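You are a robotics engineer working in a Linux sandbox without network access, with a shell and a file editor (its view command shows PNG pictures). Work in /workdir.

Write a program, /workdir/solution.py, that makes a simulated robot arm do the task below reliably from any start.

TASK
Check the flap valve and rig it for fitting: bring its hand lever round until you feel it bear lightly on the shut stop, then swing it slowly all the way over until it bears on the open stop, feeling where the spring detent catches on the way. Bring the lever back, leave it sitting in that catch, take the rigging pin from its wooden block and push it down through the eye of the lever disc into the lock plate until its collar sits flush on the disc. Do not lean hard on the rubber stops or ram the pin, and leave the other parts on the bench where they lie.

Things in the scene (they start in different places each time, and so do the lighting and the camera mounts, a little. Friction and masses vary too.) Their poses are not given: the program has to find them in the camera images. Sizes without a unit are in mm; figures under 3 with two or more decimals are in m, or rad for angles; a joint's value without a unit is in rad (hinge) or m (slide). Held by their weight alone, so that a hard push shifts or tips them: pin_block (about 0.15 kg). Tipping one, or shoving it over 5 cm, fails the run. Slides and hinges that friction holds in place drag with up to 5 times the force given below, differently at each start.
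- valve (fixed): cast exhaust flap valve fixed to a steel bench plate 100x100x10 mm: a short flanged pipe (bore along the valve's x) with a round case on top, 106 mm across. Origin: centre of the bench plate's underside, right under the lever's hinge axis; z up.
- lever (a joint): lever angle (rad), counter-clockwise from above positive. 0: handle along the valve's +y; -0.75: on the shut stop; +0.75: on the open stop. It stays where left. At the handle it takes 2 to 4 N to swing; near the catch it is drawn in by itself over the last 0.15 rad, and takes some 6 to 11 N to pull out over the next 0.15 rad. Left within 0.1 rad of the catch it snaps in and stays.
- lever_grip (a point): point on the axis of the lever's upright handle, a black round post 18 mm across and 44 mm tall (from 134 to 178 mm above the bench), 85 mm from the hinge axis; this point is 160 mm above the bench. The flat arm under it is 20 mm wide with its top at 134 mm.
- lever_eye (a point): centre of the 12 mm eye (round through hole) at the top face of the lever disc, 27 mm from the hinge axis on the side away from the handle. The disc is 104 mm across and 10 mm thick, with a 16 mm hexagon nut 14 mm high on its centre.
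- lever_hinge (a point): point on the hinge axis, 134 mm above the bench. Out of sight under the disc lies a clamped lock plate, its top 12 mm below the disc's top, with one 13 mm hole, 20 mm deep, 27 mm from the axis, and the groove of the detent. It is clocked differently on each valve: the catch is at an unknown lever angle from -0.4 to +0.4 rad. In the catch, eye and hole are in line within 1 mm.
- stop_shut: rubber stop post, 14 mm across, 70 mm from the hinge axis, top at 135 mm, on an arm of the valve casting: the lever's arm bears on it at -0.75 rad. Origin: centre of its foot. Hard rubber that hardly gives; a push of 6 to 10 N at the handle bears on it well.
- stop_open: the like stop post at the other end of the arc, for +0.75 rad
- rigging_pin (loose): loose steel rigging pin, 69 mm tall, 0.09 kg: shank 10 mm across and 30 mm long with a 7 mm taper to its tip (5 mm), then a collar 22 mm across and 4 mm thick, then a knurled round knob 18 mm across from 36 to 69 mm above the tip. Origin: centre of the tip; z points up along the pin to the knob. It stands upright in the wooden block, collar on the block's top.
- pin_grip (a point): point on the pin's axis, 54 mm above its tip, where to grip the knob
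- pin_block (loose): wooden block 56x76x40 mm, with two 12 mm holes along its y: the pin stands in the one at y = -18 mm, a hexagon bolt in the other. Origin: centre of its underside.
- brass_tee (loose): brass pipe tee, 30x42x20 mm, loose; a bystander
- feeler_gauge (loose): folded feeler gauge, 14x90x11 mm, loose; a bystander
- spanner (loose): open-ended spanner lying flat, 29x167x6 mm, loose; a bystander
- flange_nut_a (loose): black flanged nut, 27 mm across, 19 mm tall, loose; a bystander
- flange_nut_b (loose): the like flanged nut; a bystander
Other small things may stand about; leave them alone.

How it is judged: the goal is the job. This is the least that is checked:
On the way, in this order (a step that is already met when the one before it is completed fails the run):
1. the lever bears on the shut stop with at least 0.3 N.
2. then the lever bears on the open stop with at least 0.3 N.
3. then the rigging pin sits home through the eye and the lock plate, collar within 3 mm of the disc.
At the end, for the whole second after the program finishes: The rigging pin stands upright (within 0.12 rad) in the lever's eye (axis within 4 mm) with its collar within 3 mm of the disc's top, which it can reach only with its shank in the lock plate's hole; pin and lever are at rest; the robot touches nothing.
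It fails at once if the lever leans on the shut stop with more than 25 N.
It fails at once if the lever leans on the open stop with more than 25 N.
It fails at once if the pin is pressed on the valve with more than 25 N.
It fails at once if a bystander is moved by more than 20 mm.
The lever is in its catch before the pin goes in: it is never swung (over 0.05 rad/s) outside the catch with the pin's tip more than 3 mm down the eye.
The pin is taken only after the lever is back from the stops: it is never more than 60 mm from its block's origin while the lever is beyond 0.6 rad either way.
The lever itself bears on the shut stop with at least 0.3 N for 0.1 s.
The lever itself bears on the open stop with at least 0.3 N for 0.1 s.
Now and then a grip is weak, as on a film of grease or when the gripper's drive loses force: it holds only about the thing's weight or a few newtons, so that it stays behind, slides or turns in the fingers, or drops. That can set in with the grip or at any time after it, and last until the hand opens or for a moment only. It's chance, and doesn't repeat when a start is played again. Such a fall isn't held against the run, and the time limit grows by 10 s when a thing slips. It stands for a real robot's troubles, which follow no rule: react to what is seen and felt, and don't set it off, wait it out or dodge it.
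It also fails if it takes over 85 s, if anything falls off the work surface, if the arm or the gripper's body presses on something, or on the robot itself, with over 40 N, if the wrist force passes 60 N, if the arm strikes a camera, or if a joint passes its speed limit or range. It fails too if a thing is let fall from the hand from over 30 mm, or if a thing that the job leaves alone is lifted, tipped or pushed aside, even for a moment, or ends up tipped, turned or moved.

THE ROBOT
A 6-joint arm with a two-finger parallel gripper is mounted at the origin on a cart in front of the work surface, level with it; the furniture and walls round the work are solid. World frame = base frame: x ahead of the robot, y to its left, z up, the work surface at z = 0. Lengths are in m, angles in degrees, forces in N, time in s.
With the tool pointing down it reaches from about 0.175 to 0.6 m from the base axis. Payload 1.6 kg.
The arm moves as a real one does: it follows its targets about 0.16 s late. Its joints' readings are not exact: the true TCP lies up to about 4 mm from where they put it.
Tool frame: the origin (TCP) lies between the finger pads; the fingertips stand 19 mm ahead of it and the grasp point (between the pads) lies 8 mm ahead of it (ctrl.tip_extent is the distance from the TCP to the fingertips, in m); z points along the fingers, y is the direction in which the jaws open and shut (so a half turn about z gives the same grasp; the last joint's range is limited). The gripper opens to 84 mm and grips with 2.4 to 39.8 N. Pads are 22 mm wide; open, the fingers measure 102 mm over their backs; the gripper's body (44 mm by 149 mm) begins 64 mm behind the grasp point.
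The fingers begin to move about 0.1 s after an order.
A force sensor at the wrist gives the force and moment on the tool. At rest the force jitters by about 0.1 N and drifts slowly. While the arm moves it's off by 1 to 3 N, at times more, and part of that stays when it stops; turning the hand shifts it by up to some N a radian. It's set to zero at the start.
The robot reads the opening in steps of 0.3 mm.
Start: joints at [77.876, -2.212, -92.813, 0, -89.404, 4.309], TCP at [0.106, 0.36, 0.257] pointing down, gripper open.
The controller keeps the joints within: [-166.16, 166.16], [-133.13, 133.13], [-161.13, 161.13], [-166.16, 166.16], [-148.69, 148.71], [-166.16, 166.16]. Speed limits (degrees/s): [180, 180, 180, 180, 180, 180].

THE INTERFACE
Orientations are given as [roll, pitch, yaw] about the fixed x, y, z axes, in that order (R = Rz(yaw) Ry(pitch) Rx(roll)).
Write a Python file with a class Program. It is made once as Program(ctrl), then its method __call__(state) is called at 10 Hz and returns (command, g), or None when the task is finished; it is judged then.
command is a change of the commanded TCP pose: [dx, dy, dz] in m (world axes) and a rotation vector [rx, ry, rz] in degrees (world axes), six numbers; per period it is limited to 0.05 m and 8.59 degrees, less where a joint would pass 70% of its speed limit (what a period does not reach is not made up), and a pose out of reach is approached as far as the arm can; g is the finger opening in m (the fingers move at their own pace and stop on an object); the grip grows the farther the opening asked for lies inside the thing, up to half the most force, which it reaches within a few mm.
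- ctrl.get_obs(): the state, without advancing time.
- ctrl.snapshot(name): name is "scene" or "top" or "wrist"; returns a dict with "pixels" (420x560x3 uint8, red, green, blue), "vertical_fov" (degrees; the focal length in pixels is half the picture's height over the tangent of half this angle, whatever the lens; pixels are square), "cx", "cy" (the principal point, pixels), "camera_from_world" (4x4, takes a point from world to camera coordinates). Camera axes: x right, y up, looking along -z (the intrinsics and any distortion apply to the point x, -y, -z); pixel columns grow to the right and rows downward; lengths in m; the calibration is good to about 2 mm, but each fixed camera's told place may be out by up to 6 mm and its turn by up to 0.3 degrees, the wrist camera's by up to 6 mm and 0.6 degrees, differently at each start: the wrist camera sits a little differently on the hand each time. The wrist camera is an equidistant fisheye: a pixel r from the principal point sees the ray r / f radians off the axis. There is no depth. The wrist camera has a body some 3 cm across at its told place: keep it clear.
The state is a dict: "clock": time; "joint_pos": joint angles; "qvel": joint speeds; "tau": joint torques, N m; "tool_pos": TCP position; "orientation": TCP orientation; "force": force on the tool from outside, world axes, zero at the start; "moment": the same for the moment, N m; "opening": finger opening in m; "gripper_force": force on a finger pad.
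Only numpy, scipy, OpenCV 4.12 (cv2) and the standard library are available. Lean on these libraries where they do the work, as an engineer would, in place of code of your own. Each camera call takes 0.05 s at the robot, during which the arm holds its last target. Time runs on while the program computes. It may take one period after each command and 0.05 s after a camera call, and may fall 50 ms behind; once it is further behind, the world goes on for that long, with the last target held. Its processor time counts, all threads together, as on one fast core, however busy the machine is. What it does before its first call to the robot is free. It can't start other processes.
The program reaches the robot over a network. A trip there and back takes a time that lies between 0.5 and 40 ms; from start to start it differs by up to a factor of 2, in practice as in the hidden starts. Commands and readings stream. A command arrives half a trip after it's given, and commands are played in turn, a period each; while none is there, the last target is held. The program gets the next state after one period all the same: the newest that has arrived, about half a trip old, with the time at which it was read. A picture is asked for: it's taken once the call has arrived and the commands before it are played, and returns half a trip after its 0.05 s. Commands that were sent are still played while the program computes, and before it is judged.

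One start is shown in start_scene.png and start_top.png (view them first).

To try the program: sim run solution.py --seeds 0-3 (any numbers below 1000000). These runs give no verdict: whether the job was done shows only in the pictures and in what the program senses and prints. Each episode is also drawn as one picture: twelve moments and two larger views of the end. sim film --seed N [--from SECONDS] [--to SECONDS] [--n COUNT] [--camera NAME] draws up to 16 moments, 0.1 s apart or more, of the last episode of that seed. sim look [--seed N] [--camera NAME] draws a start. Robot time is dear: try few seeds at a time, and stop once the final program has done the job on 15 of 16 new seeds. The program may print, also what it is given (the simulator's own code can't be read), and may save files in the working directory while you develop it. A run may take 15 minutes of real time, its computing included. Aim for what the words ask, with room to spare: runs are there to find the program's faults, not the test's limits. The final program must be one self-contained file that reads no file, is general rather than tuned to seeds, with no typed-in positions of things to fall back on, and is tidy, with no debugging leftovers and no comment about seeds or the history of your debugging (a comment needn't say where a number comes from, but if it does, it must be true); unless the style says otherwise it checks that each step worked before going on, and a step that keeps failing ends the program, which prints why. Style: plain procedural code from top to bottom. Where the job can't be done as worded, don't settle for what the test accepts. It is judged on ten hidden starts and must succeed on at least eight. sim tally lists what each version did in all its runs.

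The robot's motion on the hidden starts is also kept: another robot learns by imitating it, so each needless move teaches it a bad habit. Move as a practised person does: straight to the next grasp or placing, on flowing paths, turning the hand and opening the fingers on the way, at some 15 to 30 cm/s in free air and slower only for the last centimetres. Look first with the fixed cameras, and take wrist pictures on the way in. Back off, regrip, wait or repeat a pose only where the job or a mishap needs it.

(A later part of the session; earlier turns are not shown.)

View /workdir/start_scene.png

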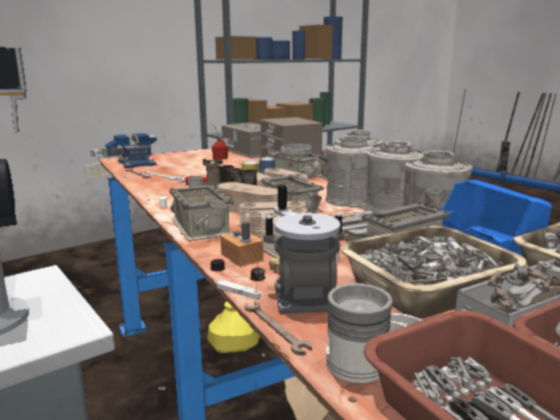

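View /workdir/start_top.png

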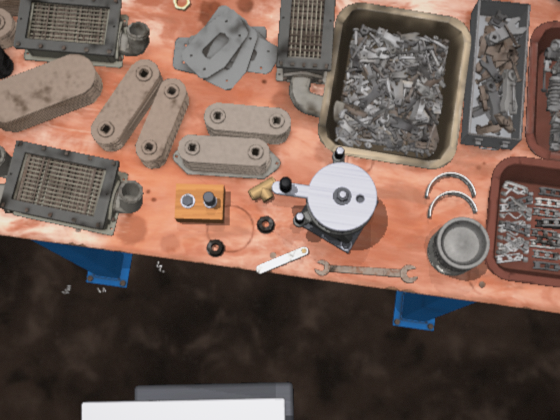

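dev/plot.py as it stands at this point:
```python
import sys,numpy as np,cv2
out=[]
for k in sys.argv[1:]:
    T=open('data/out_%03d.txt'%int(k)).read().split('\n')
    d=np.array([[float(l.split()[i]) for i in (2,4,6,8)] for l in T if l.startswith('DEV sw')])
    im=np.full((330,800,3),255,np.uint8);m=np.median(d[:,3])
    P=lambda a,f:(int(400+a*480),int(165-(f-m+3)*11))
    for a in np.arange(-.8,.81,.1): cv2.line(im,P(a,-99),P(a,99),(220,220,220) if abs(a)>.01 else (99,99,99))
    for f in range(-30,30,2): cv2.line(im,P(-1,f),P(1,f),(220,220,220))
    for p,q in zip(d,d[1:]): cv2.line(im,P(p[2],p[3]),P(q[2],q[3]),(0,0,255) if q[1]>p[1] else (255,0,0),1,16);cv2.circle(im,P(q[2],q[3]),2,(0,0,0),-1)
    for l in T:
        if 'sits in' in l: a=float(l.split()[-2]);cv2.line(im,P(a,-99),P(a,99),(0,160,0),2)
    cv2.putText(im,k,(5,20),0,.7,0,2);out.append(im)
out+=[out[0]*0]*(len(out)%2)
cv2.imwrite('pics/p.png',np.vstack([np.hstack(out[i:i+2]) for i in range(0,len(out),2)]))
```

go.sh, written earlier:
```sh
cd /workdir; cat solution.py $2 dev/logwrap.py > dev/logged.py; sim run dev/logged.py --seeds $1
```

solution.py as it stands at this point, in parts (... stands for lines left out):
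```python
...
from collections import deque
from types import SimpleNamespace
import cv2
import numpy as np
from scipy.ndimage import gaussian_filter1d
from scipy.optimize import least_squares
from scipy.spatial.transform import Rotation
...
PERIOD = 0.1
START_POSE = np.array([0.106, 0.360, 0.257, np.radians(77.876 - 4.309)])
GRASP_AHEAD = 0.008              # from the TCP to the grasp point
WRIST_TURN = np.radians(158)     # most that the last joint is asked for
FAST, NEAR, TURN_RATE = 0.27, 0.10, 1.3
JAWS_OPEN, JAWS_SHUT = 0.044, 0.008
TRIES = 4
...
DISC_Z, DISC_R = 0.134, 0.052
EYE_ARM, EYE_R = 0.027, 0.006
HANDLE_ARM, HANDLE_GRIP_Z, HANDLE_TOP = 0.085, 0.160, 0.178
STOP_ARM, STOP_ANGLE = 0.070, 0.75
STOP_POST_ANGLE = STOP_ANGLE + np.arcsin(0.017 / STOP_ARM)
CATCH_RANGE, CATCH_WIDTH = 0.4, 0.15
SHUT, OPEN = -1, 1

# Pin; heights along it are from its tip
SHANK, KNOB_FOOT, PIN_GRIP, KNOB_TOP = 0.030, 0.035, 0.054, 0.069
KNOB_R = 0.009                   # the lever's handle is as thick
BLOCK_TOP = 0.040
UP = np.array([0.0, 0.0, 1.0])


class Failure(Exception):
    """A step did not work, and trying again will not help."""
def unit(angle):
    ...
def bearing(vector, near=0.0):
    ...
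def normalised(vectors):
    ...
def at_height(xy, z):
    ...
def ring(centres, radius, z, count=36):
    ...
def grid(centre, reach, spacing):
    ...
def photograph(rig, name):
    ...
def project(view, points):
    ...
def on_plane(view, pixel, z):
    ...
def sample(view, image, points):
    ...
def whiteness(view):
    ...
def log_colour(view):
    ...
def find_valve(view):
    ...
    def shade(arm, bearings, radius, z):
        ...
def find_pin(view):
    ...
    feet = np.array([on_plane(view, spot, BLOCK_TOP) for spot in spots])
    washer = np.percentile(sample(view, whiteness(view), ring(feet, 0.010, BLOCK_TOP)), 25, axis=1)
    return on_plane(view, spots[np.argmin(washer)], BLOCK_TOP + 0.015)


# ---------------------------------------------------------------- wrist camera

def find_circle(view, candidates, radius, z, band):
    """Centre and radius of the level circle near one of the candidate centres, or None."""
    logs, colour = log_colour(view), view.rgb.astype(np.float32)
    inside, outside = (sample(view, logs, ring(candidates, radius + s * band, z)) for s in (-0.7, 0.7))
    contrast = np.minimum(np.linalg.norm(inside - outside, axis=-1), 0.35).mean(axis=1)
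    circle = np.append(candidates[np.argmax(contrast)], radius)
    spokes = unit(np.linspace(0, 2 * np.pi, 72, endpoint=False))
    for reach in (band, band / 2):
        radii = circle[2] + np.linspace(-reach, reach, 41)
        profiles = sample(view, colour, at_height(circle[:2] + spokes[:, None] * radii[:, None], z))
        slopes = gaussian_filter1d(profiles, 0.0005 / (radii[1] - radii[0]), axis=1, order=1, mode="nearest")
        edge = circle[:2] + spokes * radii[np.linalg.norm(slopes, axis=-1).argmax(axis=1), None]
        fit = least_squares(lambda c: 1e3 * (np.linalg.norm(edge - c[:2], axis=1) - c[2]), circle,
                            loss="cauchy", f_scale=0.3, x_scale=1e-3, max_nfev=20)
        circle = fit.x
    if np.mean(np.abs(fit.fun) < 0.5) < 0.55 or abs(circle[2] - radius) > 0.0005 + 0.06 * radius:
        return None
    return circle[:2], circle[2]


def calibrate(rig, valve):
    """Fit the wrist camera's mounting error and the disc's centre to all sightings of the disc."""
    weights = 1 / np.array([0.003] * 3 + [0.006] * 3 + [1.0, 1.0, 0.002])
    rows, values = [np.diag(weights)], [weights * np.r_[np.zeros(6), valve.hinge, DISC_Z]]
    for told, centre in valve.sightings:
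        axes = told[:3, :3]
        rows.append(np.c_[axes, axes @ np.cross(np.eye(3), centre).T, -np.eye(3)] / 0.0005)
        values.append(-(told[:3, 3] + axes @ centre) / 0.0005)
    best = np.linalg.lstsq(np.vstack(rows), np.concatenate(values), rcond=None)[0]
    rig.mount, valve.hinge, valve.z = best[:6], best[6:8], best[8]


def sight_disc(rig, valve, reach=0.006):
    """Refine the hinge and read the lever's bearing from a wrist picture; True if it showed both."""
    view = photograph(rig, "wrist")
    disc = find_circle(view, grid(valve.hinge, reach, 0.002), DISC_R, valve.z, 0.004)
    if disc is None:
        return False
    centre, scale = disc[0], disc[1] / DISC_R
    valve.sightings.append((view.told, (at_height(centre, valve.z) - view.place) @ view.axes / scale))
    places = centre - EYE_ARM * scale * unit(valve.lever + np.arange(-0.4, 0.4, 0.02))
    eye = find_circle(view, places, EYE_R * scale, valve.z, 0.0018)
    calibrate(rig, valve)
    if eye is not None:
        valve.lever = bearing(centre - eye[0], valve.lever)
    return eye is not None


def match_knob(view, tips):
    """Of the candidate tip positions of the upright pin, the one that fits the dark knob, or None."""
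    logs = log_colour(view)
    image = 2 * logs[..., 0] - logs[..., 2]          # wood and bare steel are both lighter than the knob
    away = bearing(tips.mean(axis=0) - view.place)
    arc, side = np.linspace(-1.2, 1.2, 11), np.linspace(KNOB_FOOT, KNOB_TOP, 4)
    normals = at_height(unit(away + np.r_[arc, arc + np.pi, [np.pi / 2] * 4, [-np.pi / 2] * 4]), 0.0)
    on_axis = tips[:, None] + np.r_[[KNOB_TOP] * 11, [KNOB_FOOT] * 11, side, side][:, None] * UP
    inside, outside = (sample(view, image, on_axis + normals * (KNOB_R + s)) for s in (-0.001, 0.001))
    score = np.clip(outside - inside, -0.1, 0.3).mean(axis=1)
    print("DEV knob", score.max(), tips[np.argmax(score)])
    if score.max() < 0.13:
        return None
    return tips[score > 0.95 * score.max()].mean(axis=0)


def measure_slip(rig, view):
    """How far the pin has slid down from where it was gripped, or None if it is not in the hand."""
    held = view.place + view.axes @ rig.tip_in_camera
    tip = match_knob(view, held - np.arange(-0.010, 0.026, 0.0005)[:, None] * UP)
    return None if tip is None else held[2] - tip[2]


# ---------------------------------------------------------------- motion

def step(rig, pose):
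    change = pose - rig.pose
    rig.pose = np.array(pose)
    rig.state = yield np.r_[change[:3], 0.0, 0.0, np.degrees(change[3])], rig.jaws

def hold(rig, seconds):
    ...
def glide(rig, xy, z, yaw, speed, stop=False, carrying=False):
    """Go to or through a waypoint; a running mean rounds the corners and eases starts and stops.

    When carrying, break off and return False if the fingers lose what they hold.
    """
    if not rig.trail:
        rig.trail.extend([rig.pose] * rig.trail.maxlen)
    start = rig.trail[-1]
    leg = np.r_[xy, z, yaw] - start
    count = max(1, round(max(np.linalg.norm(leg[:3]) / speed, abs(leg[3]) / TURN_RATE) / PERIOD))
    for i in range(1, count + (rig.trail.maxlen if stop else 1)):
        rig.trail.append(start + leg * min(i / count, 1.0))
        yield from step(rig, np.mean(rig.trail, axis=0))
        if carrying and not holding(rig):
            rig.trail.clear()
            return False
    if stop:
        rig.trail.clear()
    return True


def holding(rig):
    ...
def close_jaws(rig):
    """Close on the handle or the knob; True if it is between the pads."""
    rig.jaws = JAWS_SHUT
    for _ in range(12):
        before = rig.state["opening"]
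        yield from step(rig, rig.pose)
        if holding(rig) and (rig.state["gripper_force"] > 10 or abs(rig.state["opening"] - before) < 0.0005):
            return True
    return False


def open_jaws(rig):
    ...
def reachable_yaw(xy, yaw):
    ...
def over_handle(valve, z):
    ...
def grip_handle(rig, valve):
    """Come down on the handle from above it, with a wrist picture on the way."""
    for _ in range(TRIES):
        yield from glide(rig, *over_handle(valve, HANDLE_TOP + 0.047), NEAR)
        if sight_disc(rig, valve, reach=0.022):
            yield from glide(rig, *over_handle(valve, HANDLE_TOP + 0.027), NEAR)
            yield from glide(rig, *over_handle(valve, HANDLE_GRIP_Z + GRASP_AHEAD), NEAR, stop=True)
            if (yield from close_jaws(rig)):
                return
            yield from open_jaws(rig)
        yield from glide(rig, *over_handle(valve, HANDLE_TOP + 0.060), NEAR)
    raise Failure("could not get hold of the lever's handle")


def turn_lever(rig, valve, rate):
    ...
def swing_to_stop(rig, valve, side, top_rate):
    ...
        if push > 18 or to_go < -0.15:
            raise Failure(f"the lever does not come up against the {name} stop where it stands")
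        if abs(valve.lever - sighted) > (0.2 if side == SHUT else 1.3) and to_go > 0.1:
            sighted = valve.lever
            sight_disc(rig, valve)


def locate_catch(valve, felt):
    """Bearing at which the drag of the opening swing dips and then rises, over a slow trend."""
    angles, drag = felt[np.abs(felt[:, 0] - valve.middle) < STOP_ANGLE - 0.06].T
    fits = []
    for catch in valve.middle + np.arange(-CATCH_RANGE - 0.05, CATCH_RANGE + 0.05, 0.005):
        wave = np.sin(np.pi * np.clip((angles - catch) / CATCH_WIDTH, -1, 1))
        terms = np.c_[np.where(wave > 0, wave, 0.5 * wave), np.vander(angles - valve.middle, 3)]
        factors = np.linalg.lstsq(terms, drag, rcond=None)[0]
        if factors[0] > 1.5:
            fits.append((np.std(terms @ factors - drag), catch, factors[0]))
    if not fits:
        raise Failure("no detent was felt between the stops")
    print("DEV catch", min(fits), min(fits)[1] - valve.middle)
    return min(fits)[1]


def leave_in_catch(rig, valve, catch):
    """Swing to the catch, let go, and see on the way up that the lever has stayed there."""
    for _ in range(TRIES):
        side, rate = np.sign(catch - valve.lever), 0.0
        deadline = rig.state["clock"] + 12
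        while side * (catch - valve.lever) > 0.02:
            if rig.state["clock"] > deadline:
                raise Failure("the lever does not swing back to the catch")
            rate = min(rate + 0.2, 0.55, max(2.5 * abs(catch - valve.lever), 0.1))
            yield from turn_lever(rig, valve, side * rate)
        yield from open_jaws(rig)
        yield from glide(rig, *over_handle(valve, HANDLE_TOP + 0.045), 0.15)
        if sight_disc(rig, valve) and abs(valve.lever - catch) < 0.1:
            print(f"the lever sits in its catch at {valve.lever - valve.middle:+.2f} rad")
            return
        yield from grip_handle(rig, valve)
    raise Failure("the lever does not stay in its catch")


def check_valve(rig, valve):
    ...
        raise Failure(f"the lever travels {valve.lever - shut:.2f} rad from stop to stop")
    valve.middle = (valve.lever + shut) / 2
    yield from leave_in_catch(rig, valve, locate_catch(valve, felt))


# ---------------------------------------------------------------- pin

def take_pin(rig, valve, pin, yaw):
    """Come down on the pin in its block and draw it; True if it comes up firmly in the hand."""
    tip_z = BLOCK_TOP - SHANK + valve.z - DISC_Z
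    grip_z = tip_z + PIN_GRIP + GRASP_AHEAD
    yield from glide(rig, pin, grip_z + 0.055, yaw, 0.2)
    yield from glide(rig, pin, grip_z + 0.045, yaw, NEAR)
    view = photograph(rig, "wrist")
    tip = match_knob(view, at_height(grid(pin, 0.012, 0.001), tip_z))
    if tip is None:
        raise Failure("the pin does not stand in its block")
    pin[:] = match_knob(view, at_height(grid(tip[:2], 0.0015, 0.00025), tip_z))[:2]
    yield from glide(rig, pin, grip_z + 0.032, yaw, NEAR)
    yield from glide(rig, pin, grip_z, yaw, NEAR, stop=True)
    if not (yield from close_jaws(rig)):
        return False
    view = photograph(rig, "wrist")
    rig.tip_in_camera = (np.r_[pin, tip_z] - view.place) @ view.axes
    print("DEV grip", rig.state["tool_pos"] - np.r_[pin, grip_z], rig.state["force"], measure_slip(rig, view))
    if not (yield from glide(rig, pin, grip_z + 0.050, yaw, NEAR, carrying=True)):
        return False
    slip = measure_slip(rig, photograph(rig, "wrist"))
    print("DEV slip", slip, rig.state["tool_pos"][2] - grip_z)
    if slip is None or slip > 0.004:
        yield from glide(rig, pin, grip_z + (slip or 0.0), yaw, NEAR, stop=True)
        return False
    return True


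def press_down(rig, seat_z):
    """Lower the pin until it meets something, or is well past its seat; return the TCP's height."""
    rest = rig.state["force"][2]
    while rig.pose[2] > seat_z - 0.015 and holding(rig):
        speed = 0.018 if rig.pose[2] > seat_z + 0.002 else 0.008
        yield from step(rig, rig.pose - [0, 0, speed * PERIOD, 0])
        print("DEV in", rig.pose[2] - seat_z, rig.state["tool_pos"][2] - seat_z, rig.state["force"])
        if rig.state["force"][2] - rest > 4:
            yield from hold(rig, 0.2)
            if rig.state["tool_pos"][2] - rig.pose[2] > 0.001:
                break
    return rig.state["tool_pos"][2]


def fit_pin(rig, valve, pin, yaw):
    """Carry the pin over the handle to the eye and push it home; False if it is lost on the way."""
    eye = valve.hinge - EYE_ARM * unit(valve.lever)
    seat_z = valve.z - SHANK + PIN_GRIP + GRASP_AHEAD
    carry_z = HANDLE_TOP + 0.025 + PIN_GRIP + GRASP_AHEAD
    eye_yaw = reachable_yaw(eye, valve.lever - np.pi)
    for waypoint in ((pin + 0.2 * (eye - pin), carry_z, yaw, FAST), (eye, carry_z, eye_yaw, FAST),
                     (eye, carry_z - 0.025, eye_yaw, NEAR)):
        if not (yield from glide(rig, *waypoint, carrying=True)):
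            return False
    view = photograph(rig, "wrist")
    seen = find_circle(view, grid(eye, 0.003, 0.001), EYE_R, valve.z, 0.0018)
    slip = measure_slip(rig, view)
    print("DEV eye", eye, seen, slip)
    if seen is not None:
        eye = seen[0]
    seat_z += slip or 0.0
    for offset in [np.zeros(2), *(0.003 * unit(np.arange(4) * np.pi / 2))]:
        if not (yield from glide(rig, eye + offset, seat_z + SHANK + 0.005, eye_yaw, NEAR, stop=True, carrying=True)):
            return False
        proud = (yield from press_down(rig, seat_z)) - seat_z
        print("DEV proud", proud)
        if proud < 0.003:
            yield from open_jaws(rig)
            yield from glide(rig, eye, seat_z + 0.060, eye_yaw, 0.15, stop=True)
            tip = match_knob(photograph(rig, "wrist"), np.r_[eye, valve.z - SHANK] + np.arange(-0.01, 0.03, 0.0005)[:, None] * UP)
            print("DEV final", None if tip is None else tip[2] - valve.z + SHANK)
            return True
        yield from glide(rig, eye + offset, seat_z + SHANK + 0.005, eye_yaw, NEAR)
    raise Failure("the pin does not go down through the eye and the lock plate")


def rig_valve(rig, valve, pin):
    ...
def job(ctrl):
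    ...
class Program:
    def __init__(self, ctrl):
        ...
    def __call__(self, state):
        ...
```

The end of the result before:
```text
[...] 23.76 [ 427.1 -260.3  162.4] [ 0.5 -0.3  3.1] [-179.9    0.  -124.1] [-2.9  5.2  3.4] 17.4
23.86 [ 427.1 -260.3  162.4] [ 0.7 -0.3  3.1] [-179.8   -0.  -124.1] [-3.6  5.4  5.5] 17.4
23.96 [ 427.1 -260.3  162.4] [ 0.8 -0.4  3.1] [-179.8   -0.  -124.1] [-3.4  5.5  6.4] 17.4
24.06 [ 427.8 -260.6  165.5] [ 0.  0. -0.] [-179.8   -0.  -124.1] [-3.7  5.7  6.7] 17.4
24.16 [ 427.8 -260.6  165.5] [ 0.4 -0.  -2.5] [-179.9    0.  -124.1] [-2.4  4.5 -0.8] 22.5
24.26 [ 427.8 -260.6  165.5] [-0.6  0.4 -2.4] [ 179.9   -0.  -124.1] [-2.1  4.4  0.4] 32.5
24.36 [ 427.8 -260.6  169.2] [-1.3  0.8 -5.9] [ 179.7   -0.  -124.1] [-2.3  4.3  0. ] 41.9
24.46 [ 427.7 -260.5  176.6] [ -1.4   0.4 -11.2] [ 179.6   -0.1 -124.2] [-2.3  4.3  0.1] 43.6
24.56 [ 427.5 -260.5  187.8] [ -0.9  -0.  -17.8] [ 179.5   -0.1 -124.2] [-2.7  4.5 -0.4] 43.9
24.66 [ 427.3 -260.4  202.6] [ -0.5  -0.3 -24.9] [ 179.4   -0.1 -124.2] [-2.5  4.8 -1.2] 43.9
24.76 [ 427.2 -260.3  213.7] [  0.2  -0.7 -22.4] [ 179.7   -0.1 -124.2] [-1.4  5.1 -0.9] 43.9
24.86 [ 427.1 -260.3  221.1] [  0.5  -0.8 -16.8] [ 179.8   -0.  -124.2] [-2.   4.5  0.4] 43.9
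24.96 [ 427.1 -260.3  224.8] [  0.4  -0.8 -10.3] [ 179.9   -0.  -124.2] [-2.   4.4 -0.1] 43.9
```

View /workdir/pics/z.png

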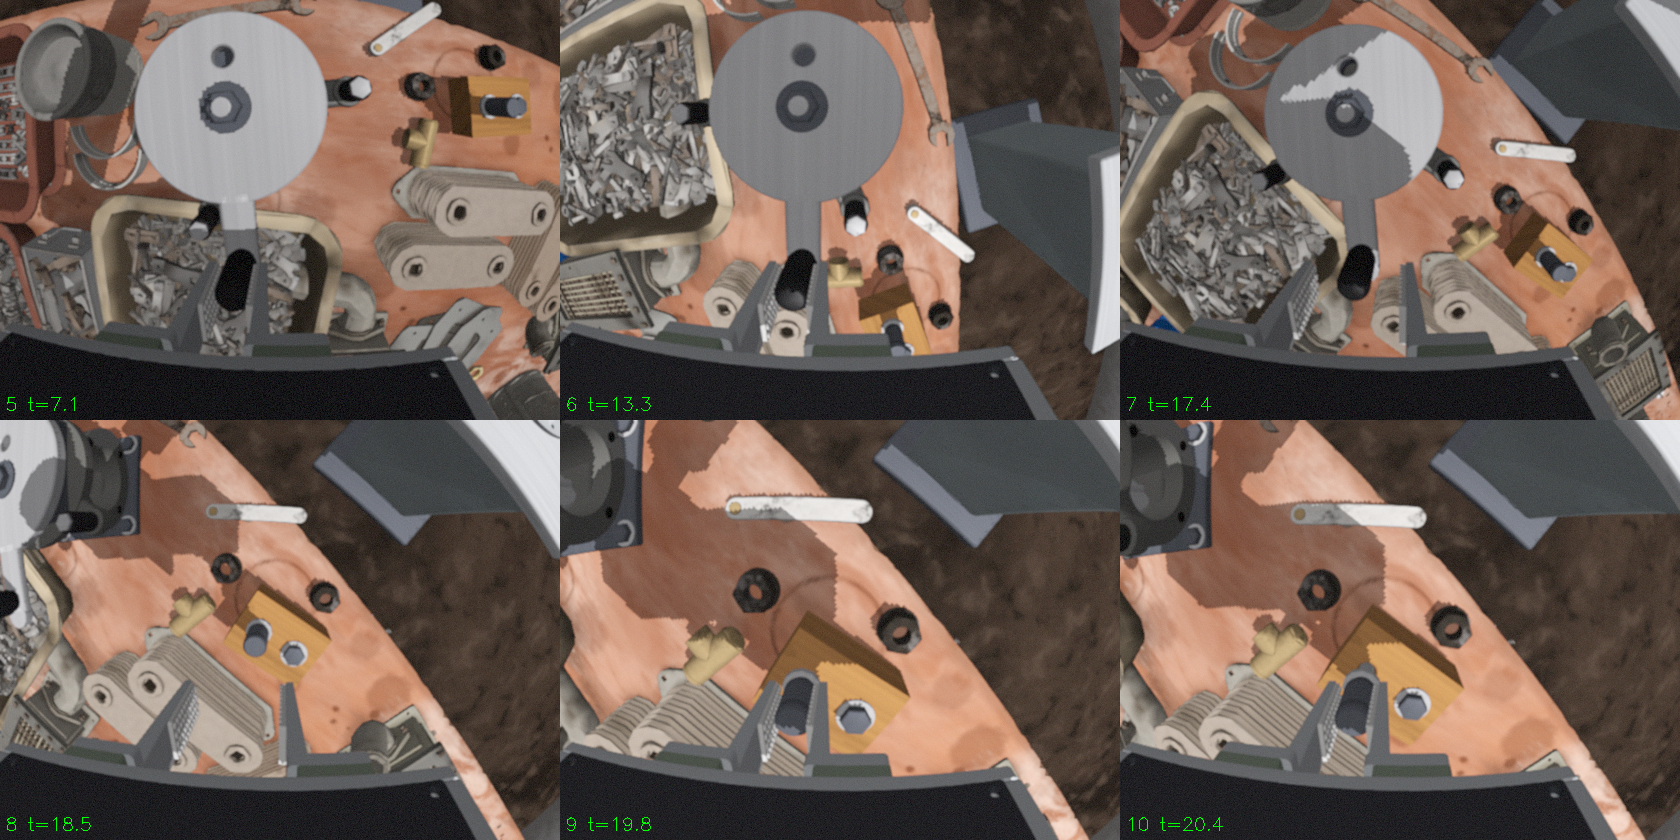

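```bash
cd /workdir; python3 - <<'E'
import re
s=open('solution.py').read()
def between(a,b,new):
    global s
    i=s.index(a);j=s.index(b,i);s=s[:i]+new+s[j:]
between('def find_circle','def calibrate','''def find_disc(view, valve, reach):
    """The disc's centre in space, from its outline and its known size, or None."""
    logs, colour = log_colour(view), view.rgb.astype(np.float32)
    centres = grid(valve.hinge, reach, 0.002)
    inside, outside = (sample(view, logs, ring(centres, DISC_R + s, valve.z)) for s in (-0.003, 0.003))
    contrast = np.minimum(np.linalg.norm(inside - outside, axis=-1), 0.35).mean(axis=1)
    circle = np.append(centres[np.argmax(contrast)], DISC_R)
    spokes = unit(np.linspace(0, 2 * np.pi, 90, endpoint=False))
    for band in (0.004, 0.002):
        radii = circle[2] + np.linspace(-band, band, 41)
        profiles = sample(view, colour, at_height(circle[:2] + spokes[:, None] * radii[:, None], valve.z))
        slopes = gaussian_filter1d(profiles, 0.0005 / (radii[1] - radii[0]), axis=1, order=1, mode="nearest")
        edge = circle[:2] + spokes * radii[np.linalg.norm(slopes, axis=-1).argmax(axis=1), None]
        fit = least_squares(lambda c: 1e3 * (np.linalg.norm(edge - c[:2], axis=1) - c[2]), circle,
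                            loss="cauchy", f_scale=0.3, x_scale=1e-3, max_nfev=20)
        circle = fit.x
    if np.mean(np.abs(fit.fun) < 0.5) < 0.5 or abs(circle[2] - DISC_R) > 0.004:
        return None
    return view.place + (at_height(circle[:2], valve.z) - view.place) * DISC_R / circle[2]


def find_post(view, feet, length):
    """Of the candidate feet of a dark upright post (the handle or the knob), the best, or None."""
    logs = log_colour(view)
    image = 2 * logs[..., 0] - logs[..., 2]          # makes wood lighter than the post even in shadow
    away = bearing(feet.mean(axis=0) - view.place)
    arc, side = np.linspace(-1.2, 1.2, 11), np.linspace(0, length, 4)
    normals = at_height(unit(away + np.r_[arc, arc + np.pi, [np.pi / 2] * 4, [-np.pi / 2] * 4]), 0.0)
    on_axis = feet[:, None] + np.r_[[length] * 11, [0.0] * 11, side, side][:, None] * UP
    inside, outside = (sample(view, image, on_axis + normals * (POST_R + s)) for s in (-0.001, 0.001))
    score = np.clip(outside - inside, -0.1, 0.4).mean(axis=1)
    print("DEV post", score.max(), feet[np.argmax(score)])
    if score.max() < 0.15:
        return None
    best = feet[np.argmax(score)]
    return feet[(score > 0.95 * score.max()) & (np.linalg.norm(feet - best, axis=1) < 0.003)].mean(axis=0)


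''')
between('def sight_disc','# ---------------------------------------------------------------- motion','''def sight_disc(rig, valve, reach=0.006):
    """Take a wrist picture and refine the hinge with it; return the picture, or None if it shows no disc."""
    view = photograph(rig, "wrist")
    centre = find_disc(view, valve, reach)
    if centre is None:
        return None
    valve.sightings.append((view.told, (centre - view.place) @ view.axes))
    calibrate(rig, valve)
    view.centre_of_disc = centre
    return view


def sight_lever(rig, valve, reach=0.006):
    """Refine the hinge and read the lever's bearing from its handle; True if the picture showed both."""
    view = sight_disc(rig, valve, reach)
    if view is None:
        return False
    arms = at_height(HANDLE_ARM * unit(valve.lever + np.arange(-0.4, 0.4, 0.004)), 0.0)
    foot = find_post(view, view.centre_of_disc + arms, HANDLE_TOP - DISC_Z)
    if foot is not None:
        valve.lever = bearing(foot - view.centre_of_disc, valve.lever)
    return foot is not None


def knob_foot_drop(rig, view):
    """How far below its place at gripping the dark knob ends on the lighter collar, between the fingers."""
    foot = view.place + view.axes @ rig.foot_in_camera
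    drops = np.arange(-0.012, 0.030, 0.0005)
    front = foot + at_height(POST_R * unit(bearing(view.place - foot) + np.linspace(-0.3, 0.3, 5)), 0.0)
    shade = sample(view, log_colour(view), front - drops[:, None, None] * UP).mean(axis=(1, 2))
    rise = shade - np.minimum.accumulate(shade)
    return drops[np.argmax(rise > 0.2)]


''')
between('def locate_catch','def leave_in_catch','''def locate_catch(valve, felt):
    """Bearing at which the drag of the opening swing steps up into the hump of pulling out."""
    angles, drag = felt[np.abs(felt[:, 0] - valve.middle) < STOP_ANGLE - 0.06].T
    fits = []
    for catch in valve.middle + np.arange(-CATCH_RANGE - 0.05, CATCH_RANGE + 0.05, 0.005):
        past = (angles - catch) / CATCH_WIDTH
        detent = np.sin(np.pi * np.clip(past / 1.25, 0, 1)) + 0.4 * np.tanh(6 * past)
        terms = np.c_[detent, angles - catch, np.ones_like(angles)]
        factors = np.linalg.lstsq(terms, drag, rcond=None)[0]
        if factors[0] > 1.5:
            fits.append((np.std(terms @ factors - drag), catch, factors[0]))
    if not fits:
        raise Failure("no detent was felt between the stops")
    print("DEV catch", np.array(min(fits)), min(fits)[1] - valve.middle)
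    return min(fits)[1]


''')
s=s.replace('''> 0.02:
            if rig.state["clock"] > deadline''','''> 0.025:
            if rig.state["clock"] > deadline''')
s=s.replace('''            rate = min(rate + 0.2, 0.55, max(2.5 * abs(catch - valve.lever), 0.1))''','''            to_command = side * (catch - bearing(rig.pose[:2] - valve.hinge, catch))
            rate = min(rate + 0.2, 0.55, max(4 * to_command, 0.08))''')
s=s.replace('if sight_disc(rig, valve, reach=0.022)','if sight_lever(rig, valve, reach=0.022)').replace('if sight_disc(rig, valve) and','if sight_lever(rig, valve) and')
s=s.replace('sits in its catch at {valve.lever - valve.middle:+.2f}','sits in its catch at {valve.lever - valve.middle:+.3f}')
s=s.replace('KNOB_R','POST_R').replace("# the lever's handle is as thick","# of the pin's knob and of the lever's handle")
between('def take_pin','def press_down','''def take_pin(rig, valve, pin, yaw):
    """Come down on the pin in its block and draw it; True if it comes up in the hand."""
    tip_z = BLOCK_TOP - SHANK + valve.z - DISC_Z
    grip_z = tip_z + PIN_GRIP + GRASP_AHEAD
    yield from glide(rig, pin, grip_z + 0.055, yaw, 0.2)
    yield from glide(rig, pin, grip_z + 0.045, yaw, NEAR)
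    view = photograph(rig, "wrist")
    for reach, spacing in ((0.012, 0.001), (0.002, 0.00025)):
        foot = find_post(view, at_height(grid(pin, reach, spacing), tip_z + KNOB_FOOT), KNOB_TOP - KNOB_FOOT)
        if foot is None:
            raise Failure("the pin does not stand in its block")
        pin[:] = foot[:2]
    yield from glide(rig, pin, grip_z + 0.032, yaw, NEAR)
    yield from glide(rig, pin, grip_z, yaw, NEAR, stop=True)
    if not (yield from close_jaws(rig)):
        return False
    view = photograph(rig, "wrist")
    rig.foot_in_camera = (foot - view.place) @ view.axes
    print("DEV grip", rig.state["tool_pos"] - np.r_[pin, grip_z], rig.state["force"], knob_foot_drop(rig, view))
    rig.foot_in_camera = (foot - knob_foot_drop(rig, view) * UP - view.place) @ view.axes
    return ((yield from glide(rig, pin, grip_z + 0.009, yaw, 0.03, carrying=True))
            and (yield from glide(rig, pin, grip_z + 0.055, yaw, NEAR, carrying=True)))


''')
between('''    view = photograph(rig, "wrist")
    seen =''','    for offset in','''    view = photograph(rig, "wrist")
    seen = find_disc(view, valve, 0.004)
    slip = knob_foot_drop(rig, view)
    print("DEV eye", eye, None if seen is None else (seen - np.r_[valve.hinge, valve.z]) * 1e3, slip)
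    seat_z += max(slip, 0.0)
''')
between('            tip = match_knob(photo','            return True\n        yield from glide(rig, eye + off','''            foot = find_post(photograph(rig, "wrist"), np.r_[eye, valve.z - SHANK + KNOB_FOOT] + np.arange(-0.01, 0.03, 0.0005)[:, None] * UP, KNOB_TOP - KNOB_FOOT)
            print("DEV final", None if foot is None else foot[2] - valve.z + SHANK - KNOB_FOOT)
''')
open('solution.py','w').write(s)
E
cat > dev/catch.py <<'E'
import sys,glob,numpy as np,types
sys.path.insert(0,'.');import solution as S
for f in sorted(glob.glob('data/out_*.txt'))[1:]:
    T=open(f).read().split('\n')
    i=[k for k,l in enumerate(T) if 'bears on' in l]
    if len(i)<2: continue
    d=np.array([[float(l.split()[j]) for j in (6,8)] for l in T[i[0]:i[1]] if l.startswith('DEV sw')])
    print(f,[l for l in T if 'sits' in l],end=' ');S.locate_catch(types.SimpleNamespace(middle=0),d)
E
python3 dev/catch.py; bash dev/go.sh 2,4-6
```

```text
data/out_001.txt ['the lever sits in its catch at -0.13 rad'] DEV catch [ 0.75066572 -0.13        3.91375597] -0.12999999999999973
data/out_002.txt ['the lever sits in its catch at -0.32 rad'] DEV catch [ 0.71885871 -0.315       3.77296631] -0.3149999999999999
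data/out_003.txt ['the lever sits in its catch at +0.00 rad'] DEV catch [0.65447412 0.05       3.07879699] 0.05000000000000043
seed 2: ran (28.32 s)
  peaks (forces smoothed over 0.04 s; joint_speed as a share of its limit): {'wrist_N': 11.95, 'joint_speed': 0.3}
  printed:
    log 7
    DEV post 0.2488083 [ 0.4881 -0.2161  0.1296]
    the lever bears on the shut stop (3.7 N over its drag)
    the lever bears on the open stop (3.7 N over its drag)
    DEV travel 1.5147738203293764 -0.0022115568938706476
    DEV catch [0.8124 0.7162 3.2157] 0.04500000000000037
    DEV post 0.19533493 [ 0.5051 -0.2352  0.1332]
    the lever sits in its catch at +0.039 rad
    DEV cal [-1.6815 -3.5667 -3.8704 -0.3887 -2.5023 -0.9976] [ 0.4406 -0.2908] 0.13273776133384665 7 [ 0.4395 -0.0752]
    DEV post 0.3908905 [ 0.4395 -0.0752  0.0437]
    DEV post 0.39999995 [ 0.4398 -0.0749  0.0437]
    DEV grip [ 0.0002 -0.0002  0.0008] [-1.3291  1.2298  0.4589] -0.004499999999999994
    DEV eye [ 0.4201 -0.3084] [-0.6634 -0.1361  0.9304] 1.0408340855860843e-17
    DEV proud 0.0003872189849402352
    DEV post 0.3058705 [ 0.4201 -0.3084  0.1422]
    DEV final 0.0050000000000000044
    the pin is home
seed 4: ran (27.57 s)
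  peaks (forces smoothed over 0.04 s; joint_speed as a share of its limit): {'wrist_N': 12.46, 'joint_speed': 0.32}
  printed:
    log 4
    DEV post 0.22498637 [ 0.5202 -0.2308  0.1247]
    the lever bears on the shut stop (4.2 N over its drag)
    the lever bears on the open stop (4.6 N over its drag)
    DEV travel 1.5091211840383632 -0.00653258417020508
    DEV catch [0.8195 0.7469 3.4587] 0.08500000000000041
    DEV post 0.20319043 [ 0.5067 -0.2134  0.1312]
    the lever sits in its catch at +0.128 rad
    DEV cal [ 0.0883  2.1118 -5.7055  0.3023  0.4006  0.1952] [ 0.447  -0.2738] 0.13130731906421045 5 [ 0.4567 -0.0697]
    DEV post 0.37673753 [ 0.4567 -0.0687  0.0423]
    DEV post 0.38180205 [ 0.4542 -0.0702  0.0423]
    DEV grip [ 0.0003 -0.0004  0.0008] [3.2219 1.4198 0.5987] -0.008999999999999998
    DEV eye [ 0.428 -0.293] [ 0.0031  1.4259 -0.1166] 1.0408340855860843e-17
    DEV proud 0.0004756245523256375
    DEV post 0.19694948 [ 0.428  -0.293   0.1428]
    DEV final 0.007000000000000006
    the pin is home
seed 5: ran (27.87 s)
  peaks (forces smoothed over 0.04 s; joint_speed as a share of its limit): {'wrist_N': 11.75, 'joint_speed': 0.31}
  printed:
    log 5
    DEV post 0.22098345 [ 0.5094 -0.201   0.1272]
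    the lever bears on the shut stop (4.1 N over its drag)
    the lever bears on the open stop (4.3 N over its drag)
    DEV travel 1.4917574462228798 0.013554723775182631
    DEV catch [0.8677 0.427  6.0466] -0.3399999999999999
    DEV post 0.27347568 [ 0.5217 -0.2128  0.132 ]
    the lever sits in its catch at -0.306 rad
    DEV cal [-1.7224  4.2831 -3.5155 -2.9332 -1.6326 -1.0357] [ 0.4453 -0.2503] 0.13194786746250797 5 [ 0.4494 -0.0756]
    DEV post 0.39878222 [ 0.4494 -0.0746  0.0429]
    DEV post 0.39999995 [ 0.4494 -0.0753  0.0429]
    DEV grip [ 0.0002 -0.0003  0.0008] [-0.2692 -2.6897  0.0118] -0.004499999999999994
    DEV eye [ 0.4212 -0.2623] [0.3398 0.6404 0.2863] -0.00049999999999999
    DEV proud 0.0004834571035453872
    DEV post 0.26857474 [ 0.4212 -0.2623  0.1414]
    DEV final 0.005500000000000005
    the pin is home
seed 6: ran (27.57 s)
  peaks (forces smoothed over 0.04 s; joint_speed as a share of its limit): {'wrist_N': 11.61, 'joint_speed': 0.29}
  printed:
    log 6
    DEV post 0.21776195 [ 0.4869 -0.2138  0.1342]
    the lever bears on the shut stop (3.5 N over its drag)
    the lever bears on the open stop (3.9 N over its drag)
    DEV travel 1.5091919487058316 0.0024849899874319625
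    DEV catch [0.9597 1.1909 4.2657] 0.3800000000000008
    DEV post 0.20681013 [ 0.4718 -0.2072  0.1337]
    the lever sits in its catch at +0.414 rad
    DEV cal [-1.6853 -0.8671  0.1785  0.2789 -0.4885 -0.0919] [ 0.443  -0.2872] 0.13417032247062072 7 [ 0.4488 -0.0615]
    DEV post 0.37048912 [ 0.4488 -0.0605  0.0452]
    DEV post 0.38653272 [ 0.4488 -0.0608  0.0452]
    DEV grip [ 0.0002 -0.0003  0.0007] [-1.7481 -3.8952  0.7319] -0.004499999999999994
    DEV eye [ 0.4338 -0.3126] [-0.2554  1.0532  0.1266] 1.0408340855860843e-17
    DEV proud 0.00040177981835093357
    DEV post 0.3057515 [ 0.4338 -0.3126  0.1447]
    DEV final 0.005500000000000005
    the pin is home
seed 2 drawn, picture: /workdir/pics/film_17_2.png
seed 4 drawn, picture: /workdir/pics/film_17_4.png
seed 5 drawn, picture: /workdir/pics/film_17_5.png
seed 6 drawn, picture: /workdir/pics/film_17_6.png
4 run
```

```bash
cd /workdir; cat > dev/replay.py <<'E'
# replays a logged run through solution.py (open loop), drawing every find_post result
import sys,pickle,numpy as np,cv2,importlib
sys.path.insert(0,'.');import solution as S
np.set_printoptions(precision=4,suppress=True,linewidth=200)
out=[]
fp=S.find_post
def spy(view,feet,length,*a):
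    r=fp(view,feet,length,*a)
    if r is not None and (len(feet)<600):
        c=S.project(view,r+[0,0,length/2]).astype(int);K=5
        p=cv2.getRectSubPix(view.rgb[:,:,::-1].copy(),(71,91),(float(c[0]),float(c[1])))
        p=cv2.resize(np.uint8(255*(p/255.)**0.6),None,fx=K,fy=K,interpolation=cv2.INTER_CUBIC)
        for z in (0,length):
            for q in S.project(view,S.ring(r[:2],.009,r[2]+z,24)): cv2.circle(p,tuple(((q-c+[35.5,45.5])*K).astype(int)),1,(0,255,0),-1)
        out.append(p)
    return r
S.find_post=spy
S.print=lambda *a:None if str(a[0]).startswith(('DEV sw','DEV in')) else print(*a)
for k in sys.argv[1:]:
    L=pickle.load(open('data/run_%03d.pkl'%int(k),'rb'));pics=iter(L['pics'])
    class C:
        def get_obs(s): return L['states'][0]
        def snapshot(s,n): return next(pics)[1]
    P=S.Program(C())
    for st in L['states']:
        if P(st) is None: break
out+=[out[0]*0]*(-len(out)%4)
cv2.imwrite('pics/z.png',np.vstack([np.hstack(out[i:i+4]) for i in range(0,len(out),4)]))
E
python3 dev/replay.py 4 5 6 7 >/dev/null; python3 dev/plot.py 4 5 6 7
```

View /workdir/pics/z.png

View /workdir/pics/p.png

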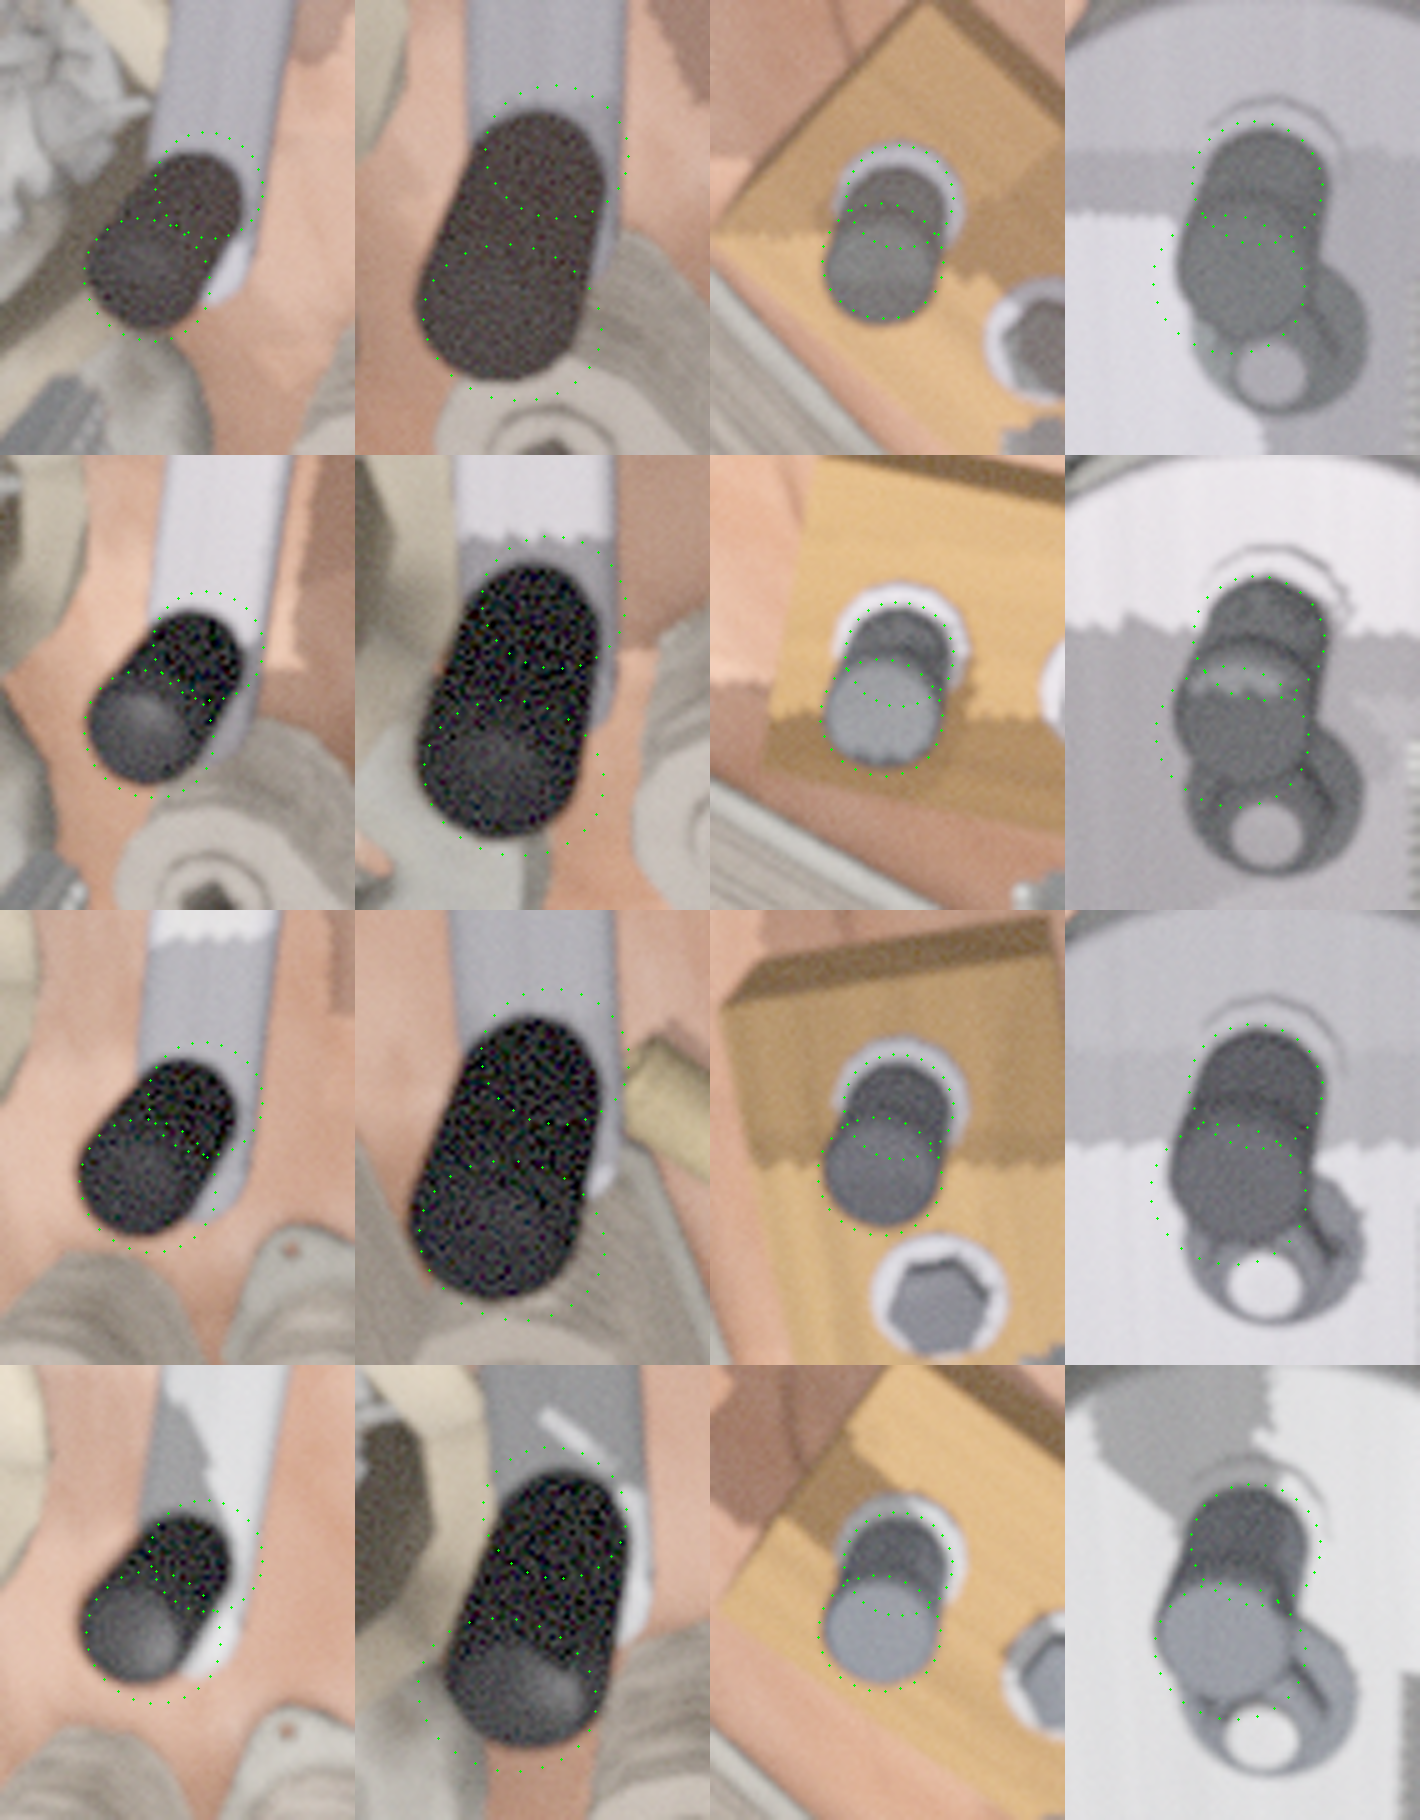

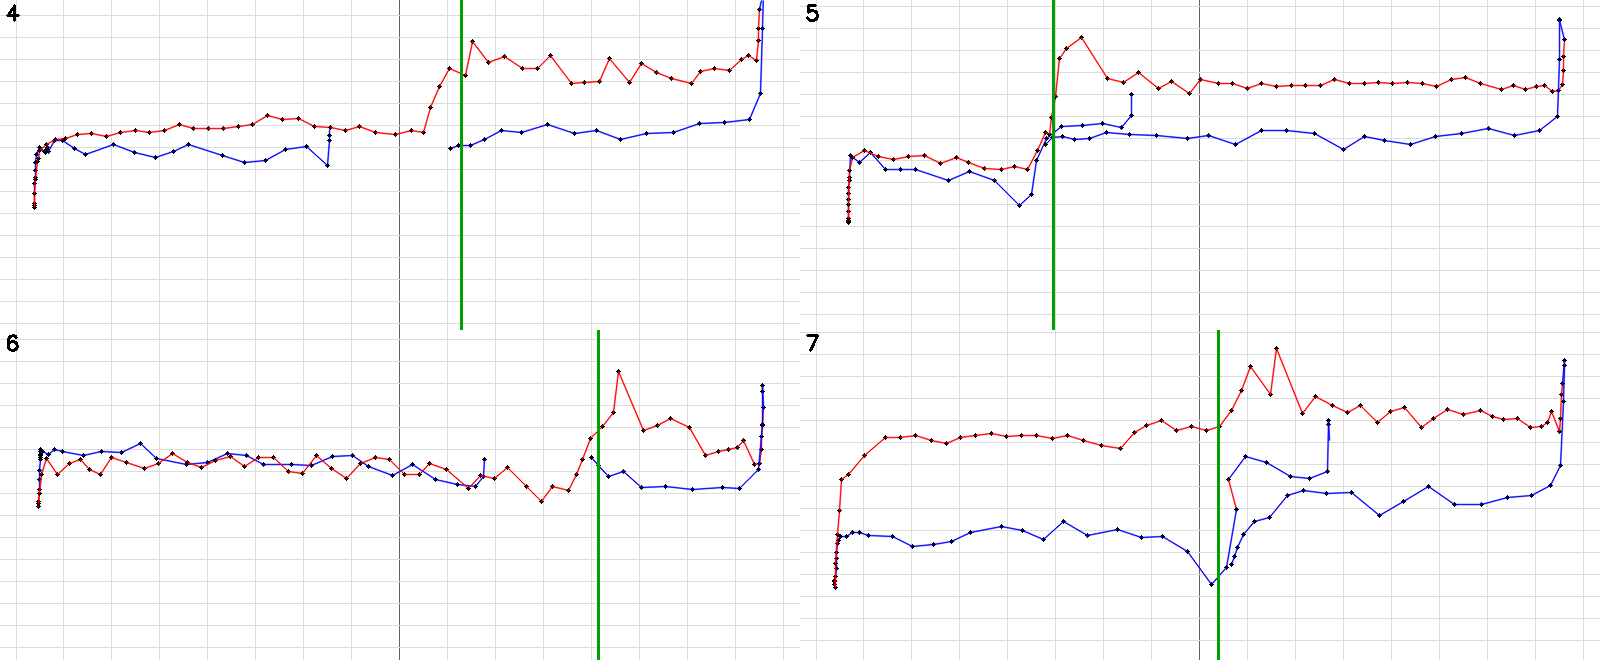

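```bash
cd /workdir; cat > dev/shape.py <<'E'
import sys,pickle,numpy as np,cv2
sys.path.insert(0,'.');import solution as S
from scipy.optimize import minimize
np.set_printoptions(precision=1,suppress=True,linewidth=200)
fp=S.find_post;calls=[]
def spy(view,feet,length):
    r=fp(view,feet,length)
    if len(feet)<600: calls.append((view,r,length,feet[:,2].mean()))
    return r
S.find_post=spy;S.print=lambda *a:None
for k in (4,5,6,7):
    L=pickle.load(open('data/run_%03d.pkl'%int(k),'rb'));pics=iter(L['pics'])
    class C:
        def get_obs(s): return L['states'][0]
        def snapshot(s,n): return next(pics)[1]
    P=S.Program(C())
    for st in L['states']:
        if P(st) is None: break
from scipy.ndimage import map_coordinates
def fit(view,r,length,z0,chroma):
    c=view.rgb.astype(np.float32)
    img=np.log((c[...,0]+10)/(c[...,2]+10)) if chroma else np.minimum(c[...,0],110)/100
    img=cv2.GaussianBlur(img,(0,0),.7)
    away=S.bearing(r-view.place);arc=np.linspace(-1.45,1.45,25)
    def cost(p):
        t=0
        for a,rad,z in ((away+arc,p[3],z0+p[4]/1e3),(away+np.pi+arc,p[2],z0)):
            f=lambda s:map_coordinates(img,S.project(view,S.at_height(r[:2]+p[:2]/1e3+S.unit(a)*(rad+s)/1e3,z)).T[::-1],order=1)
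            t-=(f(.5)-f(-.5)).mean()
        return t
    return min((minimize(cost,x,method='Nelder-Mead',options=dict(initial_simplex=x+np.vstack([np.zeros(5),np.diag([1,1,.7,.7,2])]))) for x in [np.array([dx,dy,10.5 if chroma else 8,8.3,length*1e3]) for dx in (-1,1) for dy in (-1,1)]),key=lambda m:m.fun).x
for j,name in enumerate(('handle1','handle2','pin','final')):
    for view,r,length,z in calls[j::4]:
        if j==3: z=r[2]-.005
        print(name,fit(view,r,length,z-(0.002 if j==2 else 0),j==2), fit(view,r,length,z,False) if j==2 else '')
E
python3 dev/shape.py
```

```text
handle1 [ 3.5 -0.2  8.3  8.4 35.4] 
handle1 [ 3.5 -0.1  8.1  8.2 34.6] 
handle1 [ 4.3  0.4  8.6  8.2 33.4] 
handle1 [ 3.8 -0.8  7.8  7.7 36.9] 
handle2 [ 3.9  0.2  8.5  8.5 36.4] 
handle2 [ 3.9 -1.3  8.4  8.4 36.9] 
handle2 [ 4.   1.6  8.3  8.7 36.3] 
handle2 [ 1.2  2.1  8.1  8.5 36.9] 
pin [ 1.5  1.  11.2  8.1 35.8] [ 2.8  1.7  8.3  8.2 29. ]
pin [-0.6 -0.2 11.6  8.6 36.1] [ 0.3  0.2  8.   9.1 30.4]
pin [-0.5 -0.4 11.3  8.3 35.1] [ 0.5  0.9  8.3  8.5 28.5]
pin [-1.  -0.4 10.9  8.3 37.1] [ 0.4 -0.1  8.1  8.4 29.4]
final [ 1.3  2.6  8.7  6.5 35.5] 
final [ 1.1  1.6  8.5  8.8 31.4] 
final [ 0.5  2.3  8.6  6.9 34.6] 
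final [ 2.6 -0.3  8.4  6.7 39.4]
```

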